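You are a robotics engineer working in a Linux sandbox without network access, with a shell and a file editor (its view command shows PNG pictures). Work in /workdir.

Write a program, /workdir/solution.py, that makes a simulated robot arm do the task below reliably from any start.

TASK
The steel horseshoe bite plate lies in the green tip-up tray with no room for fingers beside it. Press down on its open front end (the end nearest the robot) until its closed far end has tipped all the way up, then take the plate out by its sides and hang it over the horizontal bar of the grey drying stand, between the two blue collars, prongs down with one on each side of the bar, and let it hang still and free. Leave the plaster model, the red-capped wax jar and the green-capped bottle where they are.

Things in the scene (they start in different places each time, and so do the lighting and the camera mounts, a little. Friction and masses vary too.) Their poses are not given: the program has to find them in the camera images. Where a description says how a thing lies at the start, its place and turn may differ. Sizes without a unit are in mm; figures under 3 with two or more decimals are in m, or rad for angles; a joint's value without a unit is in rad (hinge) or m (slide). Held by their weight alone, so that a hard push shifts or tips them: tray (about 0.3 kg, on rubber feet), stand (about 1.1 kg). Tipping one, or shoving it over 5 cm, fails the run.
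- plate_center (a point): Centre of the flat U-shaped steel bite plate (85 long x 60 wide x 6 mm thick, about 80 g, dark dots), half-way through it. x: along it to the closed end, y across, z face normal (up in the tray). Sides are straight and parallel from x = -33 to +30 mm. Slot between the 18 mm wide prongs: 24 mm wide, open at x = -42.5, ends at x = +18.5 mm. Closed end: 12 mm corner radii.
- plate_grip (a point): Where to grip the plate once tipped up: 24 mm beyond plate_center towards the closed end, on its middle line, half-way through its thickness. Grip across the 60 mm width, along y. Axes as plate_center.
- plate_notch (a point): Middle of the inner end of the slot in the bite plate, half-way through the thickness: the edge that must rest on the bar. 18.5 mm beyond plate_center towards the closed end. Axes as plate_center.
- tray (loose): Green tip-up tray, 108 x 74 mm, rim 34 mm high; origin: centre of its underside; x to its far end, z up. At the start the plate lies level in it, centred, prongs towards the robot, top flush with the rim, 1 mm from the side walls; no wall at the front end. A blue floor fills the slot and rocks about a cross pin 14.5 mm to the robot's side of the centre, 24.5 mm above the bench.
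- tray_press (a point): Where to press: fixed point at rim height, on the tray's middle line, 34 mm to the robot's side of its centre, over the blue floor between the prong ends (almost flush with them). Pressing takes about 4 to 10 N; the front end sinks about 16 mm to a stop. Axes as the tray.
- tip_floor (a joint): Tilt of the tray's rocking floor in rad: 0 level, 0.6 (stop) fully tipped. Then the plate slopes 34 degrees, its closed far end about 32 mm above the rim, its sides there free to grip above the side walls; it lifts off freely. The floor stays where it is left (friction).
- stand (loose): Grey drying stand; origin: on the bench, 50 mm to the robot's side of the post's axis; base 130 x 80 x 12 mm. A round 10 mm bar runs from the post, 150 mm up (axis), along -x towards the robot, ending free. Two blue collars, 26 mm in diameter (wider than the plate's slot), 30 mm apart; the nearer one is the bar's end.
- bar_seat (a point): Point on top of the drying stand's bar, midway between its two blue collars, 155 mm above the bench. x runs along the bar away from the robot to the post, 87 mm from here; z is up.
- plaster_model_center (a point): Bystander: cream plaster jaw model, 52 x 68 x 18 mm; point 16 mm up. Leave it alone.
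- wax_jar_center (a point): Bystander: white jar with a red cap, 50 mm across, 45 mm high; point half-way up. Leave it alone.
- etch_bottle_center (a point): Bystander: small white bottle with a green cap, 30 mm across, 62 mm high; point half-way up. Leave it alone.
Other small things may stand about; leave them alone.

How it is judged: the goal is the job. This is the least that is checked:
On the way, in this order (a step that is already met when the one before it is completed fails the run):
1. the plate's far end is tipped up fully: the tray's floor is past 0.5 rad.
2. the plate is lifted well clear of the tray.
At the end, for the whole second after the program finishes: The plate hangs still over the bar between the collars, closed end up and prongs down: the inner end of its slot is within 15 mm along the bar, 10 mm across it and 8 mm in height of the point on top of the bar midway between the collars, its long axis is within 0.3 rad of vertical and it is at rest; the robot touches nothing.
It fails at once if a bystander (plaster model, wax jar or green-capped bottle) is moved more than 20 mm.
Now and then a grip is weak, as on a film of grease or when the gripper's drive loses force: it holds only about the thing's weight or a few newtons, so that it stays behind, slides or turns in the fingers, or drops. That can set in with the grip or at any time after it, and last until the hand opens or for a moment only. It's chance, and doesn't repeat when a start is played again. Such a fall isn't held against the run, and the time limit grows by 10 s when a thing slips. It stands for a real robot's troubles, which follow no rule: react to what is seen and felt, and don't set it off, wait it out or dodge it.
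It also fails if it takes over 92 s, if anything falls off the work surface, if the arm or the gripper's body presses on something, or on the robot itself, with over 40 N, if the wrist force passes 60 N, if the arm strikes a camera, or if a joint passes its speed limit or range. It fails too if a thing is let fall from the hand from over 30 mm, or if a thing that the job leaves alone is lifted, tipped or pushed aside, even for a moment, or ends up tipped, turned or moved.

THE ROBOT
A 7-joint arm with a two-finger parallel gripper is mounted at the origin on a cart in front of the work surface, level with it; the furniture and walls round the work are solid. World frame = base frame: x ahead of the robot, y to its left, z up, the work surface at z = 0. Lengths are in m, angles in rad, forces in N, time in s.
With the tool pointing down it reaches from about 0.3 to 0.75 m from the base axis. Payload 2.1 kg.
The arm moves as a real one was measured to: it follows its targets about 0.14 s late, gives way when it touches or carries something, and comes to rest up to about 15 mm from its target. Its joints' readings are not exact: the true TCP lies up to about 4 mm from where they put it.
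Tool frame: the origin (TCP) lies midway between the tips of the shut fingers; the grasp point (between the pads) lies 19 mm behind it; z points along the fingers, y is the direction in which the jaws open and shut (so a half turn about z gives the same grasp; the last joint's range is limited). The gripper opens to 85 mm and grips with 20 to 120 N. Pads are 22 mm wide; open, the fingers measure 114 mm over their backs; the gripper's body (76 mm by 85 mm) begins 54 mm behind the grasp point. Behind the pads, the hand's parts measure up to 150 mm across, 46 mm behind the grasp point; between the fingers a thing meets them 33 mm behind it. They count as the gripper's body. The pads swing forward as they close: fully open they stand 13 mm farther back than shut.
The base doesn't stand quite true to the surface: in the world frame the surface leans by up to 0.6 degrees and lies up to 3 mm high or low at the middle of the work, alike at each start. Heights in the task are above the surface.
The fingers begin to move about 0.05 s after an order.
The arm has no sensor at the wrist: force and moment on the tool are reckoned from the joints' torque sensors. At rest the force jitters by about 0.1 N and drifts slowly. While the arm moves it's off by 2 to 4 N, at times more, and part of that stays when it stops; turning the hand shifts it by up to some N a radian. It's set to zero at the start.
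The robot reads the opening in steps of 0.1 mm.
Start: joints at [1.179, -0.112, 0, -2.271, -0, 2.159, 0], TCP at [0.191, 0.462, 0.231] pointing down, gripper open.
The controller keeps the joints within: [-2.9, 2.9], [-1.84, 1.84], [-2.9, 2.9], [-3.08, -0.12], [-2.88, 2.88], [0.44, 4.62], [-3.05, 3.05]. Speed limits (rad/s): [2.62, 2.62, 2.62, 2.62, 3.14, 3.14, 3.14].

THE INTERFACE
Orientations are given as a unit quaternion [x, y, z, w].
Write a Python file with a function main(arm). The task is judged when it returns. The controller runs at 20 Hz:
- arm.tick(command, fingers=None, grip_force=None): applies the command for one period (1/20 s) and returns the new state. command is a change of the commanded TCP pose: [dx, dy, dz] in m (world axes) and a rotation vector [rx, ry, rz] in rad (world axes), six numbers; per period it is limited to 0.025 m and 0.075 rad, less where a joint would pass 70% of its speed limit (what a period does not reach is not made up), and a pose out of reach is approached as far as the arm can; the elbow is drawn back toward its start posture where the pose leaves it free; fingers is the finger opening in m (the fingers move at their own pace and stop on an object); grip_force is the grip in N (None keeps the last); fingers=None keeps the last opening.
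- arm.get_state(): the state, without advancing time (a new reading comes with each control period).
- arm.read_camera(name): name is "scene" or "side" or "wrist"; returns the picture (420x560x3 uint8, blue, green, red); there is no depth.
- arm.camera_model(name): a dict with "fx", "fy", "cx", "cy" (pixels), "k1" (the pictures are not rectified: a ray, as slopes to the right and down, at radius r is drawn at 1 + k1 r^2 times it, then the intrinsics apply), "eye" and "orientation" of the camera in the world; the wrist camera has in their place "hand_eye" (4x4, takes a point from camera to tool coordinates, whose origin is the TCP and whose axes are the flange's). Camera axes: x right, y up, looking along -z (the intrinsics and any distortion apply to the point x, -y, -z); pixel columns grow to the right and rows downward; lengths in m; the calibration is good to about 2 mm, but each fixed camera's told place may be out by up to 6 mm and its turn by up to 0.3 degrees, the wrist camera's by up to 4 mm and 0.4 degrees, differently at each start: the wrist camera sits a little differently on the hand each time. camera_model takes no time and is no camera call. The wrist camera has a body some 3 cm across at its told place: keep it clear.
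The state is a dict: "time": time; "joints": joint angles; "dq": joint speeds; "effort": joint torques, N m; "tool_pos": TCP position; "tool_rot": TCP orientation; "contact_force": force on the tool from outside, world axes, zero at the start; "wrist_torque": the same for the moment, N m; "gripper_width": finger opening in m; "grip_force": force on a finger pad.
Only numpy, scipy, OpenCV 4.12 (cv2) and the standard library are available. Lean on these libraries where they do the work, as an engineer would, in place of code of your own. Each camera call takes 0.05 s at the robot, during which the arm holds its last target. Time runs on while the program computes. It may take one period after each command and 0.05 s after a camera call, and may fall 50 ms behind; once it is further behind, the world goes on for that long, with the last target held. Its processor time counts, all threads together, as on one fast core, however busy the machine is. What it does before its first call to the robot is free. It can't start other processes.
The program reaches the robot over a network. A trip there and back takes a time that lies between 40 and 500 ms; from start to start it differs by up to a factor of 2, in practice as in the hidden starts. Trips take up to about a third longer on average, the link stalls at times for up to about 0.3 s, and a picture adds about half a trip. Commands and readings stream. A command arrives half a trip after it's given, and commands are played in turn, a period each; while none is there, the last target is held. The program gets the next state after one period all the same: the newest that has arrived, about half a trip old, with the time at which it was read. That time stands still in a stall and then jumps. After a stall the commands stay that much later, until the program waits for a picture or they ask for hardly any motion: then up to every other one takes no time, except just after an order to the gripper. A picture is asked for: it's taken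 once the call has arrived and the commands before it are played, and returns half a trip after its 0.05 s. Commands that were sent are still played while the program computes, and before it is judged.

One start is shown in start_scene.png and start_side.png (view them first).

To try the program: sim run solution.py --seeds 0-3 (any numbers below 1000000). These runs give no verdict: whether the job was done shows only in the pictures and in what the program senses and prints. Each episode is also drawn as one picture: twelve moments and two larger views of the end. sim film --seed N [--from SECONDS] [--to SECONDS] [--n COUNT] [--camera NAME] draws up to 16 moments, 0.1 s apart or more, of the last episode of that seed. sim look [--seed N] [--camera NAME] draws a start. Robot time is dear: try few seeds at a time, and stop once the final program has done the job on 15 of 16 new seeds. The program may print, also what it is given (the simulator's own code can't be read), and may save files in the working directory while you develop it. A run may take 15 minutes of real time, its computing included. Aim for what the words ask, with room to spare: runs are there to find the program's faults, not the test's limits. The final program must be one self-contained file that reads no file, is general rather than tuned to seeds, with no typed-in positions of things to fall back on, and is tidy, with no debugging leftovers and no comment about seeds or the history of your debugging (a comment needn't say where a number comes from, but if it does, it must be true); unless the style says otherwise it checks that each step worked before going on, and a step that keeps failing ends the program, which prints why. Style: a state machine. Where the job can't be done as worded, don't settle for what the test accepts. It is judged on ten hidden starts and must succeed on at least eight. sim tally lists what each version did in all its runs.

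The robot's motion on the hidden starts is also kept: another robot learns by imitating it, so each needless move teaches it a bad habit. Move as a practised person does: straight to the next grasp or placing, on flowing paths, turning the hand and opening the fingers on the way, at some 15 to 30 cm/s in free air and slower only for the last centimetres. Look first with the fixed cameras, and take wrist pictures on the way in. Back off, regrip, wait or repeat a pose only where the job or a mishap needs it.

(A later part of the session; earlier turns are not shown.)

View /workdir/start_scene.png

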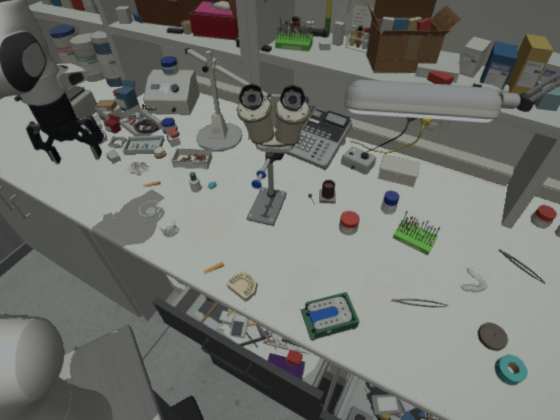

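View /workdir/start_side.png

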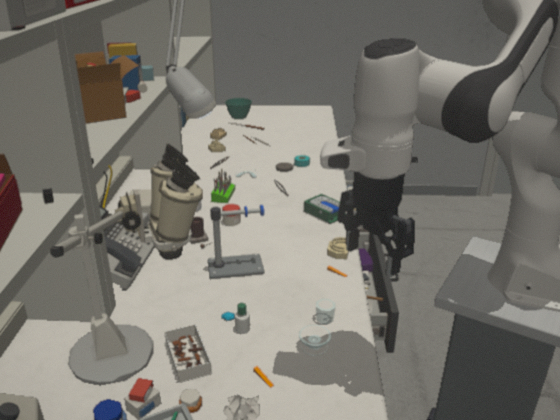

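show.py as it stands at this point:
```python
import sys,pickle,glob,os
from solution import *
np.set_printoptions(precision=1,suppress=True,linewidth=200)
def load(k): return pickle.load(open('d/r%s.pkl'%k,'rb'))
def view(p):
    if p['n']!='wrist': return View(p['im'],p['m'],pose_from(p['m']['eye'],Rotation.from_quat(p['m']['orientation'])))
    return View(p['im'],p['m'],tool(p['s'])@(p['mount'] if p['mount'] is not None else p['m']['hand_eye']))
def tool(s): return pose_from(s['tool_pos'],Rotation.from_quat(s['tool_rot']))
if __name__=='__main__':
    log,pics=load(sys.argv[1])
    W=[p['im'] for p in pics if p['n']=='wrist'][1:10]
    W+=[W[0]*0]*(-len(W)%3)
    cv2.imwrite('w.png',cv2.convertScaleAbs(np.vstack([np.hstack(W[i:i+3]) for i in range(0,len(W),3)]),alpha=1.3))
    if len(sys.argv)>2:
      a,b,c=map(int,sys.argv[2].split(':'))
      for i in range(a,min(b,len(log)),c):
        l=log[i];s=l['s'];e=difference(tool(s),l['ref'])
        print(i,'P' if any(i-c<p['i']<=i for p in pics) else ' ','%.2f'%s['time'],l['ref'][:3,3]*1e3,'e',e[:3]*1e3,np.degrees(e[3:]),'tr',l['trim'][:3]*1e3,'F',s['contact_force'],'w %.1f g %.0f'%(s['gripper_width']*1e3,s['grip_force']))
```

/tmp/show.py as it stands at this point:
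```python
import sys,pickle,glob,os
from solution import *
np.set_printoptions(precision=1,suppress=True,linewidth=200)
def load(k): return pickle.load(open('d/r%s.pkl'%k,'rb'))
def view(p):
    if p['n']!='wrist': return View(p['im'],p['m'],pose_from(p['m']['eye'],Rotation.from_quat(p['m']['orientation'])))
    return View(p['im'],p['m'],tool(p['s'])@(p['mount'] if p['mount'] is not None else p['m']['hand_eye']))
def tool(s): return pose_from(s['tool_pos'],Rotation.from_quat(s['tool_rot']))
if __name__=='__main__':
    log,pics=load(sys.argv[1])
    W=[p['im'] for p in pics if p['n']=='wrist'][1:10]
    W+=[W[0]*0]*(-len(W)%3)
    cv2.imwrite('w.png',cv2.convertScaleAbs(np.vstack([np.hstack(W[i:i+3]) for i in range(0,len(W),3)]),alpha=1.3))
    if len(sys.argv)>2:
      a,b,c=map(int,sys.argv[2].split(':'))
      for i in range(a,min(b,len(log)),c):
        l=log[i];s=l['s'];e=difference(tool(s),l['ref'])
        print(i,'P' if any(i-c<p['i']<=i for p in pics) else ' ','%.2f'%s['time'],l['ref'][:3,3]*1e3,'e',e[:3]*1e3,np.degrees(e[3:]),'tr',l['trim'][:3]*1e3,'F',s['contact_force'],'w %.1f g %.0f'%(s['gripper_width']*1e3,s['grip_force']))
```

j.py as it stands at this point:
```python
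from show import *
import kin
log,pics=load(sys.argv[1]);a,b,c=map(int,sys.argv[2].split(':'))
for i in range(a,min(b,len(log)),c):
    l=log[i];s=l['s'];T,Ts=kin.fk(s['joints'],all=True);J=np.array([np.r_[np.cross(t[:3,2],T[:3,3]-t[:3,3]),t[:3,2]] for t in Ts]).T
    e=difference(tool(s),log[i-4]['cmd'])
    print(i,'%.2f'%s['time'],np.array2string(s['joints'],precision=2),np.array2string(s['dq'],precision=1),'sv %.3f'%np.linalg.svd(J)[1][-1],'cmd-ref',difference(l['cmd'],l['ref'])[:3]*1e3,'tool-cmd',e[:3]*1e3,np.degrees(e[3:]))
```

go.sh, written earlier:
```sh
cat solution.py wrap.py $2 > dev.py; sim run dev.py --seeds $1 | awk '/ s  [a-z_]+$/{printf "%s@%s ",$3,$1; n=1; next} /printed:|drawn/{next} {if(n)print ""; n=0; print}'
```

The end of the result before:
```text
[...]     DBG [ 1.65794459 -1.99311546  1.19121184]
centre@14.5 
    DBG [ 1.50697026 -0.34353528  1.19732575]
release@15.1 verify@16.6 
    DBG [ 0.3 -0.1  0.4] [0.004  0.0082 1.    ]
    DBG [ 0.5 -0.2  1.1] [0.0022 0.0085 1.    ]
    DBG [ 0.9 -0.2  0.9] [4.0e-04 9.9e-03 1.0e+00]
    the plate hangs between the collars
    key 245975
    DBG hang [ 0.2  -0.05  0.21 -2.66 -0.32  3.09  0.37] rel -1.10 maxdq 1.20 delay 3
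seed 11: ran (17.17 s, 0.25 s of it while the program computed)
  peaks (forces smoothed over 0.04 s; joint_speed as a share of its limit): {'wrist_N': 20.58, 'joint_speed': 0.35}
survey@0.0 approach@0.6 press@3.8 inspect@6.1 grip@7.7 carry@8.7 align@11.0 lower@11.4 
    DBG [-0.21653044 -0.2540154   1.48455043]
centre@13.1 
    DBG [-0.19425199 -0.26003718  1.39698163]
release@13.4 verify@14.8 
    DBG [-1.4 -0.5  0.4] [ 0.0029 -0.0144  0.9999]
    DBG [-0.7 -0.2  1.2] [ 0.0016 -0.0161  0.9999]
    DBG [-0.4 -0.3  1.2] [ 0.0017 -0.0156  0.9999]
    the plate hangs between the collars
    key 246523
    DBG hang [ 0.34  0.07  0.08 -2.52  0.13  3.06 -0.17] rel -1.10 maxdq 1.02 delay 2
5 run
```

```bash
cd /workdir; mk(){ cat > hook.py <<E
def HOOK(a):
    t=a.tick; st={'n':0}
    def tick(c,f=None,g=None):
        if a.job.held is not None or st['n']>=$1: st['n']+=1
        if st['n']==$1: f=$2; print('DBG forced loosening')
        if st['n']==$1+$3: f=0.0
        return t(c,f,g)
    a.tick=tick
E
}; declare -f mk > mk.sh; mk 9 0.066 4; sh go.sh 12 hook.py;  mk 18 0.066 4; sh go.sh 13 hook.py; mk 28 0.066 4; sh go.sh 14 hook.py; mk 40 0.066 4; sh go.sh 15 hook.py; ls -t pics | head -4
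```

```text
seed 12: ran (23.47 s, 0.23 s of it while the program computed)
  peaks (forces smoothed over 0.04 s; joint_speed as a share of its limit): {'wrist_N': 20.38, 'joint_speed': 0.46}
survey@0.0 approach@0.6 press@4.0 inspect@6.3 grip@8.0 carry@9.2 
    DBG forced loosening
search@10.7 
    the plate is not in the hand
reach@11.6 grip@13.8 carry@14.8 align@17.0 lower@17.5 
    DBG [ 0.70139696 -0.56336958  1.04773529]
centre@19.2 
    DBG [0.80848321 0.35415007 0.97032629]
release@19.6 verify@21.0 
    DBG [-0.8 -0.9 -0.1] [0.0046 0.0027 1.    ]
    DBG [-0.2 -0.4  0.6] [ 2.4e-03 -2.0e-04  1.0e+00]
    DBG [-0.3 -0.4  0.8] [9.0e-04 1.6e-03 1.0e+00]
    the plate hangs between the collars
    key 275484
    DBG hang [ 0.24  0.14  0.1  -2.42  0.42  3.05 -0.51] rel -1.06 maxdq 1.44 delay 2
1 run
seed 13: ran (35.34 s, 0.56 s of it while the program computed)
  peaks (forces smoothed over 0.04 s; joint_speed as a share of its limit): {'wrist_N': 18.55, 'joint_speed': 0.71}
survey@0.0 approach@0.7 press@4.3 inspect@6.7 grip@8.2 carry@9.3 
    DBG forced loosening
search@11.3 
    the plate is not in the hand
reach@12.2 grip@15.6 carry@18.7 align@22.7 lower@24.3 
    the slot has not gone over the bar
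align@27.1 
    the plate or the collars are not seen
align@29.1 
    the plate or the collars are not seen
align@30.3 
    the plate or the collars are not seen
align@31.4 
    the plate or the collars are not seen
align@32.7 
    the plate or the collars are not seen
    stopped: the step 'align' keeps failing
    key 263606
    DBG hang [ 0.05 -0.21  0.39 -2.54  2.64  2.83 -2.65] rel -0.50 maxdq 2.23 delay 3
1 run
seed 14: ran (14.82 s, 0.13 s of it while the program computed)
  peaks (forces smoothed over 0.04 s; joint_speed as a share of its limit): {'wrist_N': 23.33, 'joint_speed': 0.3}
survey@0.0 approach@1.0 press@4.5 inspect@6.9 grip@8.7 carry@10.0 
    DBG forced loosening
search@12.2 
    the plate is not in the hand
reach@13.4 
    stopped: there is no room for the hand to grip the plate where it lies
    key 264740
1 run
seed 15: ran (29.37 s, 0.32 s of it while the program computed)
  peaks (forces smoothed over 0.04 s; joint_speed as a share of its limit): {'wrist_N': 21.1, 'joint_speed': 0.47}
survey@0.0 approach@1.0 press@4.8 inspect@7.2 grip@9.0 carry@10.5 
    DBG forced loosening
align@13.0 search@13.5 
    the plate is not in the hand
reach@14.6 grip@16.3 carry@17.7 align@19.8 lower@20.4 
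    DBG [ 0.56295858 -0.61711376  1.26072438]
centre@22.4 
    DBG [-3.38095114e-04 -4.47528897e-01  1.20191158e+00]
    the notch is not yet in the middle
centre@24.8 
    DBG [-0.06546186 -0.34395484  1.20597012]
release@25.0 verify@26.5 
    DBG [-0.7 -0.1  0. ] [ 0.0016 -0.0099  0.9999]
    DBG [ 0.1 -0.2  1. ] [-0.003  -0.0088  1.    ]
    DBG [-0.2 -0.3  0.9] [-0.0018 -0.0079  1.    ]
    the plate hangs between the collars
    key 240553
    DBG hang [ 0.08 -0.15  0.3  -2.78 -0.3   3.11  0.41] rel -1.09 maxdq 1.28 delay 4
1 run
film_36_15.png
film_35_14.png
film_34_13.png
film_33_12.png
```

```bash
cd /workdir; cat > dr.py <<'E'
from show import *
np.set_printoptions(precision=2)
o=[]
for k in sys.argv[1:]:
    log,pics=load(k);W=[p for p in pics if p['n']=='wrist'][3:7];W+=[W[-1]]*(4-len(W));o.append(np.hstack([cv2.resize(p['im'],None,fx=.85,fy=.85) for p in W]))
    for p in W: print(k,'%.1f'%p['s']['time'],p['plate'][:3,3],'yaw %.2f slope %.2f'%(yaw_of(p['plate']),np.arcsin(p['plate'][2,0])),p['s']['joints'])
cv2.imwrite('z.png',cv2.convertScaleAbs(np.vstack(o),alpha=1.3))
E
python3 dr.py 275484 263606 264740 240553; python3 j.py 263606 215:520:7
```

View /workdir/z.png

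View /workdir/pics/film_34_13.png

```text
275484 11.6 [0.53 0.06 0.04] yaw -0.09 slope 0.60 [ 0.1   0.12  0.05 -2.03  0.07  2.1  -0.07]
275484 13.8 [0.53 0.06 0.04] yaw -0.06 slope 0.55 [ 0.09  0.68 -0.01 -1.56  0.07  1.74  0.13]
275484 17.5 [0.53 0.06 0.04] yaw -0.07 slope 0.56 [ 0.23 -0.02  0.08 -2.36  0.27  2.81 -0.4 ]
275484 18.9 [0.53 0.06 0.04] yaw -0.07 slope 0.56 [ 0.24  0.14  0.1  -2.42  0.42  3.05 -0.51]
263606 12.2 [0.59 0.09 0.04] yaw -0.01 slope 0.59 [ 0.25 -0.09  0.05 -2.39  0.39  2.74 -0.6 ]
263606 15.6 [0.53 0.17 0.01] yaw -0.30 slope 0.04 [ 0.06  0.67  0.06 -1.7   0.41  1.95  0.1 ]
263606 24.3 [0.53 0.17 0.02] yaw -0.29 slope 0.00 [ 0.33 -0.13  0.03 -2.52  2.42  2.78 -2.58]
263606 25.8 [0.53 0.17 0.02] yaw -0.29 slope 0.00 [ 0.28  0.05  0.07 -2.56  2.64  2.56 -2.87]
264740 13.4 [0.58 0.05 0.04] yaw 0.52 slope 0.59 [ 0.39 -0.06  0.07 -2.41  0.49  2.87 -0.67]
264740 13.4 [0.58 0.05 0.04] yaw 0.52 slope 0.59 [ 0.39 -0.06  0.07 -2.41  0.49  2.87 -0.67]
264740 13.4 [0.58 0.05 0.04] yaw 0.52 slope 0.59 [ 0.39 -0.06  0.07 -2.41  0.49  2.87 -0.67]
264740 13.4 [0.58 0.05 0.04] yaw 0.52 slope 0.59 [ 0.39 -0.06  0.07 -2.41  0.49  2.87 -0.67]
240553 13.5 [ 0.63 -0.01  0.04] yaw 0.45 slope 0.61 [ 0.2  -0.34  0.24 -2.69 -0.04  2.84  0.23]
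240553 14.6 [ 0.63 -0.01  0.04] yaw 0.45 slope 0.61 [ 0.21 -0.34  0.23 -2.69 -0.07  2.84  0.24]
240553 16.3 [0.47 0.19 0.18] yaw 0.24 slope 1.19 [ 0.73 -0.4  -0.44 -2.74  0.54  2.82 -0.37]
240553 20.4 [0.47 0.19 0.18] yaw 0.25 slope 1.20 [ 0.25 -0.35  0.18 -2.69 -0.06  2.81  0.24]
215 12.36 [ 0.26 -0.09  0.05 -2.39  0.39  2.74 -0.6 ] [ 0. -0. -0. -0.  0.  0. -0.] sv 0.174 cmd-ref [-8.   0.2 11.4] tool-cmd [ 7.7 -0.2 -6.9] [-0.7  0.5 -0.2]
222 12.71 [ 0.26 -0.11  0.04 -2.38  0.38  2.71 -0.58] [-0.  -0.2 -0.   0.2 -0.2 -0.3  0.2] sv 0.182 cmd-ref [-0.9 -1.6 27.5] tool-cmd [  5.3   1.9 -24.9] [-0.2 -0.2  0.6]
229 13.06 [ 0.24 -0.18  0.02 -2.21  0.28  2.4  -0.4 ] [-0.1  0.  -0.   0.8 -0.2 -1.3  0.7] sv 0.206 cmd-ref [ 7.  -0.4  5.6] tool-cmd [ -5.    7.1 -19.3] [ 0.5 -2.9  2.6]
236 13.41 [ 0.21 -0.08  0.   -1.91  0.25  1.98 -0.15] [-0.1  0.6 -0.1  1.  -0.  -1.1  0.7] sv 0.180 cmd-ref [8.6 1.8 0.5] tool-cmd [-20.    2.8   0.8] [ 1.  -4.5  3.2]
243 13.76 [ 0.17  0.15 -0.02 -1.61  0.31  1.64  0.08] [-0.2  0.7 -0.   0.6  0.3 -0.7  0.6] sv 0.150 cmd-ref [ 1.6  3.  -5.4] tool-cmd [-9.3 -3.1  3.3] [-1.1 -4.7  3.2]
250 14.11 [ 0.12  0.34 -0.02 -1.52  0.39  1.52  0.22] [-0.1  0.4  0.  -0.   0.2 -0.   0.2] sv 0.140 cmd-ref [ -6.7   3.9 -11.5] tool-cmd [ 1.  -3.8  9. ] [-1.  -3.2  2.5]
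257 14.46 [ 0.1   0.44 -0.01 -1.61  0.41  1.64  0.2 ] [-0.   0.2  0.1 -0.4  0.   0.6 -0.2] sv 0.150 cmd-ref [ -3.7   0.2 -14.2] tool-cmd [ 3.4 -4.2 14.4] [-1.6  0.5  0.1]
264 14.81 [ 0.09  0.54  0.01 -1.69  0.41  1.82  0.14] [-0.1  0.4  0.1 -0.1 -0.   0.5 -0.2] sv 0.160 cmd-ref [-0.   3.2 -4.1] tool-cmd [-2.  -3.4 15.4] [-1.5  0.5  0.1]
271 15.16 [ 0.07  0.65  0.04 -1.7   0.41  1.93  0.1 ] [-0.   0.2  0.  -0.   0.   0.1 -0. ] sv 0.160 cmd-ref [ 0.6 -2.2  0.6] tool-cmd [-3.2 -0.3  0.8] [-0.5  0.9 -0.5]
278 15.76 [ 0.05  0.67  0.06 -1.69  0.41  1.95  0.1 ] [-0.  0.  0.  0.  0.  0. -0.] sv 0.159 cmd-ref [-0.6  0.4 -3.9] tool-cmd [-4.9  1.6  0.5] [ 0.2  0.4 -0.8]
285 16.11 [ 0.02  0.68  0.09 -1.71  0.42  1.98  0.06] [-0.2  0.   0.2 -0.2  0.2  0.2 -0.3] sv 0.161 cmd-ref [-0.8  1.5 -1.8] tool-cmd [ 2.3 -3.4  3.2] [-2.9  0.9  0.4]
292 16.46 [ 0.    0.69  0.12 -1.74  0.43  2.01  0.04] [-0. -0. -0.  0.  0. -0. -0.] sv 0.164 cmd-ref [-0.1  0.8  0.3] tool-cmd [ 2.9 -3.   6.8] [0.5 0.2 0.6]
299 16.81 [-0.01  0.69  0.13 -1.74  0.43  2.02  0.04] [-0.1 -0.   0.1 -0.  -0.   0.   0. ] sv 0.164 cmd-ref [-3.8  3.9  5.8] tool-cmd [ 5.1 -9.5  3.4] [-0.7  0.3  0.9]
306 17.16 [-0.02  0.69  0.14 -1.75  0.43  2.03  0.04] [ 0. -0.  0. -0. -0.  0.  0.] sv 0.165 cmd-ref [-6.4  3.   4.5] tool-cmd [ 8.9 -6.3  2.8] [ 0.9 -0.1  0.1]
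313 17.51 [-0.02  0.68  0.14 -1.75  0.42  2.03  0.05] [ 0.  0.  0. -0. -0.  0.  0.] sv 0.165 cmd-ref [-9.4  4.8  5.4] tool-cmd [10.8 -7.4  2.5] [ 0.8 -0.4  0. ]
320 17.86 [-0.02  0.68  0.15 -1.75  0.42  2.03  0.05] [-0.  0.  0. -0.  0.  0.  0.] sv 0.165 cmd-ref [-11.6   5.6   5.2] tool-cmd [12.6 -4.3  1.7] [ 0.6 -1.2  0. ]
327 18.21 [-0.02  0.68  0.16 -1.76  0.42  2.03  0.05] [-0.  0.  0. -0.  0. -0.  0.] sv 0.166 cmd-ref [-8.9  5.3  3.3] tool-cmd [ 9.9 -1.8  2.4] [ 0.7 -1.  -0. ]
334 18.56 [-0.02  0.69  0.16 -1.76  0.42  2.03  0.06] [-0.   0.  -0.  -0.  -0.1 -0.   0. ] sv 0.166 cmd-ref [-2.4  3.8  1.7] tool-cmd [-2.2  1.4  1.2] [ 0.7 -0.4  0.2]
341 18.91 [-0.03  0.69  0.17 -1.76  0.41  2.03  0.06] [ 0.  0.  0.  0. -0. -0.  0.] sv 0.166 cmd-ref [-6.3  0.2 19.7] tool-cmd [-7.  -1.3  1.8] [0.6 0.5 0.3]
348 19.26 [-0.04  0.64  0.18 -1.76  0.41  1.99  0.08] [-0.  -0.4  0.  -0.   0.  -0.4  0.1] sv 0.166 cmd-ref [-14.   -1.2  25.9] tool-cmd [  8.9   5.1 -36.5] [1.3 0.1 0.1]
355 19.61 [-0.05  0.45  0.19 -1.78  0.41  1.88  0.11] [-0.  -0.6  0.  -0.2  0.  -0.  -0. ] sv 0.168 cmd-ref [-12.    3.3  21.8] tool-cmd [ 17.3   3.6 -25.6] [ 0.7  1.  -0.6]
362 19.96 [-0.06  0.24  0.2  -1.85  0.41  1.88  0.07] [ 0.  -0.6  0.  -0.2  0.   0.  -0.2] sv 0.175 cmd-ref [-11.8   3.2  18.3] tool-cmd [ 13.2  -0.2 -23.6] [-0.7  3.2 -0.6]
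369 20.31 [-0.06  0.02  0.21 -1.93  0.43  1.93 -0.02] [ 0.  -0.6 -0.  -0.3  0.1  0.3 -0.3] sv 0.182 cmd-ref [-13.4   4.7  14.8] tool-cmd [ 11.9  -3.1 -16.6] [-0.6  4.  -0.9]
376 20.66 [-0.02 -0.18  0.2  -2.04  0.45  2.07 -0.15] [ 0.2 -0.6 -0.1 -0.4  0.1  0.5 -0.5] sv 0.192 cmd-ref [-16.4   2.6  10. ] tool-cmd [ 13.4   1.7 -14.6] [-0.8  4.6 -1. ]
383 21.01 [ 0.07 -0.37  0.15 -2.22  0.53  2.32 -0.37] [ 0.4 -0.5 -0.2 -0.7  0.4  1.  -0.8] sv 0.205 cmd-ref [-20.1   1.6  -3.4] tool-cmd [16.2  2.6 -5.7] [-0.6  4.9 -1.2]
390 21.36 [ 0.31 -0.49  0.03 -2.49  0.79  2.78 -0.8 ] [ 1.2 -0.1 -0.7 -0.7  1.3  1.5 -1.7] sv 0.158 cmd-ref [-11.7   2.7 -15.6] tool-cmd [ 9.8  3.1 12.8] [ 0.2  3.5 -1.1]
397 21.71 [ 0.88 -0.49 -0.38 -2.58  1.37  3.15 -1.53] [ 1.5 -0.  -1.2  0.2  1.9  0.6 -2.2] sv 0.041 cmd-ref [0.9 4.5 1.1] tool-cmd [-8.3 -8.9 34.5] [ 0.7  2.4 -0.8]
404 22.06 [ 0.93 -0.44 -0.45 -2.5   1.88  3.13 -2.07] [-0.7  0.3  0.5  0.1  0.6 -0.3 -0.4] sv 0.054 cmd-ref [ 6.3  4.4 -9. ] tool-cmd [-15.3  -9.7  48.2] [1.6 1.8 0.4]
411 22.41 [ 0.69 -0.31 -0.26 -2.5   2.13  3.   -2.27] [-0.6  0.5  0.5 -0.   0.8 -0.5 -0.8] sv 0.083 cmd-ref [-1.   4.2 -3.3] tool-cmd [-12.1  -5.9  57.9] [1.1 1.7 0. ]
418 22.76 [ 0.54 -0.22 -0.15 -2.51  2.26  2.89 -2.41] [-0.3  0.   0.2 -0.   0.2 -0.1 -0.1] sv 0.105 cmd-ref [ -0.6   4.8 -10.4] tool-cmd [-2.2 -7.6 38.7] [ 0.1  2.6 -0.3]
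425 23.07 [ 0.47 -0.21 -0.08 -2.52  2.31  2.86 -2.45] [-0.2  0.1  0.2 -0.   0.2 -0.1 -0.2] sv 0.111 cmd-ref [  1.4   6.  -26.8] tool-cmd [-4.6 -7.2 49.1] [ 0.5  2.2 -0.3]
432 23.46 [ 0.42 -0.18 -0.04 -2.52  2.35  2.83 -2.5 ] [-0.1  0.   0.1 -0.   0.1 -0.1 -0.1] sv 0.117 cmd-ref [  4.5   6.9 -37.7] tool-cmd [-5.8 -7.8 49.2] [ 0.4  2.6 -0.2]
439 23.81 [ 0.37 -0.15 -0.01 -2.52  2.39  2.8  -2.54] [-0.1  0.1  0.1 -0.   0.1 -0.1 -0.1] sv 0.123 cmd-ref [  6.    7.2 -43.5] tool-cmd [-7.5 -7.6 46.7] [ 0.5  2.5 -0.1]
446 24.64 [ 0.32 -0.13  0.04 -2.52  2.43  2.77 -2.59] [-0.   0.   0.  -0.   0.1 -0.  -0.1] sv 0.127 cmd-ref [ -0.8  11.3 -50.9] tool-cmd [-4.8 -8.1 41.5] [ 0.4  2.4 -0.1]
453 24.99 [ 0.32 -0.11  0.07 -2.55  2.51  2.73 -2.68] [-0.   0.2  0.1 -0.1  0.2 -0.3 -0.3] sv 0.136 cmd-ref [  7.1   6.9 -55.1] tool-cmd [-1.1 -7.2 53.5] [ 0.6  2.4 -0.9]
460 25.34 [ 0.29 -0.    0.08 -2.56  2.61  2.62 -2.82] [-0.1  0.3 -0.   0.   0.2 -0.3 -0.3] sv 0.159 cmd-ref [  6.3   6.9 -45.4] tool-cmd [-6.  -5.4 51.8] [0.5 2.3 0.2]
467 26.24 [ 0.28  0.05  0.07 -2.56  2.64  2.56 -2.87] [ 0. -0.  0.  0. -0. -0.  0.] sv 0.172 cmd-ref [  1.4   5.4 -34.1] tool-cmd [-1.6 -6.5 44.9] [0.7 2.1 0.1]
474 26.59 [ 0.29  0.03  0.07 -2.56  2.64  2.58 -2.86] [ 0.  -0.2 -0.   0.  -0.2  0.3  0.3] sv 0.168 cmd-ref [ -4.7   7.4 -26.4] tool-cmd [ 6.4 -7.2 15.7] [ 0.   1.8 -0.6]
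481 26.94 [ 0.31 -0.1   0.07 -2.56  2.54  2.7  -2.71] [ 0.  -0.4  0.  -0.  -0.3  0.3  0.4] sv 0.142 cmd-ref [  0.1   7.6 -37.3] tool-cmd [ 4.8 -7.9 22.3] [ 0.3  1.5 -0.6]
488 27.29 [ 0.32 -0.16  0.09 -2.56  2.48  2.76 -2.63] [ 0.  0.  0.  0. -0.  0.  0.] sv 0.129 cmd-ref [  4.2   6.2 -37.6] tool-cmd [-1.9 -7.2 35.2] [ 0.7  1.2 -0.4]
495 27.64 [ 0.3  -0.16  0.11 -2.55  2.48  2.76 -2.63] [-0.1 -0.   0.1  0.   0.  -0.  -0. ] sv 0.128 cmd-ref [ -1.5   6.5 -36.4] tool-cmd [-1.4 -5.6 32.3] [ 0.5  2.9 -0.7]
502 27.99 [ 0.28 -0.16  0.12 -2.55  2.48  2.76 -2.63] [-0.1 -0.   0.1  0.  -0.  -0.   0. ] sv 0.127 cmd-ref [ -1.9   6.4 -34.6] tool-cmd [ 2.6 -6.3 31.2] [-0.4  2.2 -0.8]
509 28.65 [ 0.26 -0.17  0.15 -2.55  2.47  2.76 -2.62] [-0.  0.  0.  0. -0.  0.  0.] sv 0.126 cmd-ref [ -1.4   3.8 -28.7] tool-cmd [ 3.4 -5.9 32.3] [-0.3  2.1 -0.8]
516 29.00 [ 0.25 -0.18  0.14 -2.56  2.32  2.74 -2.51] [-0.  -0.1 -0.1 -0.  -0.8 -0.2  0.6] sv 0.127 cmd-ref [ -4.6   7.5 -32.7] tool-cmd [ 6.  -5.  29.7] [-0.7  2.1 -1.9]
```

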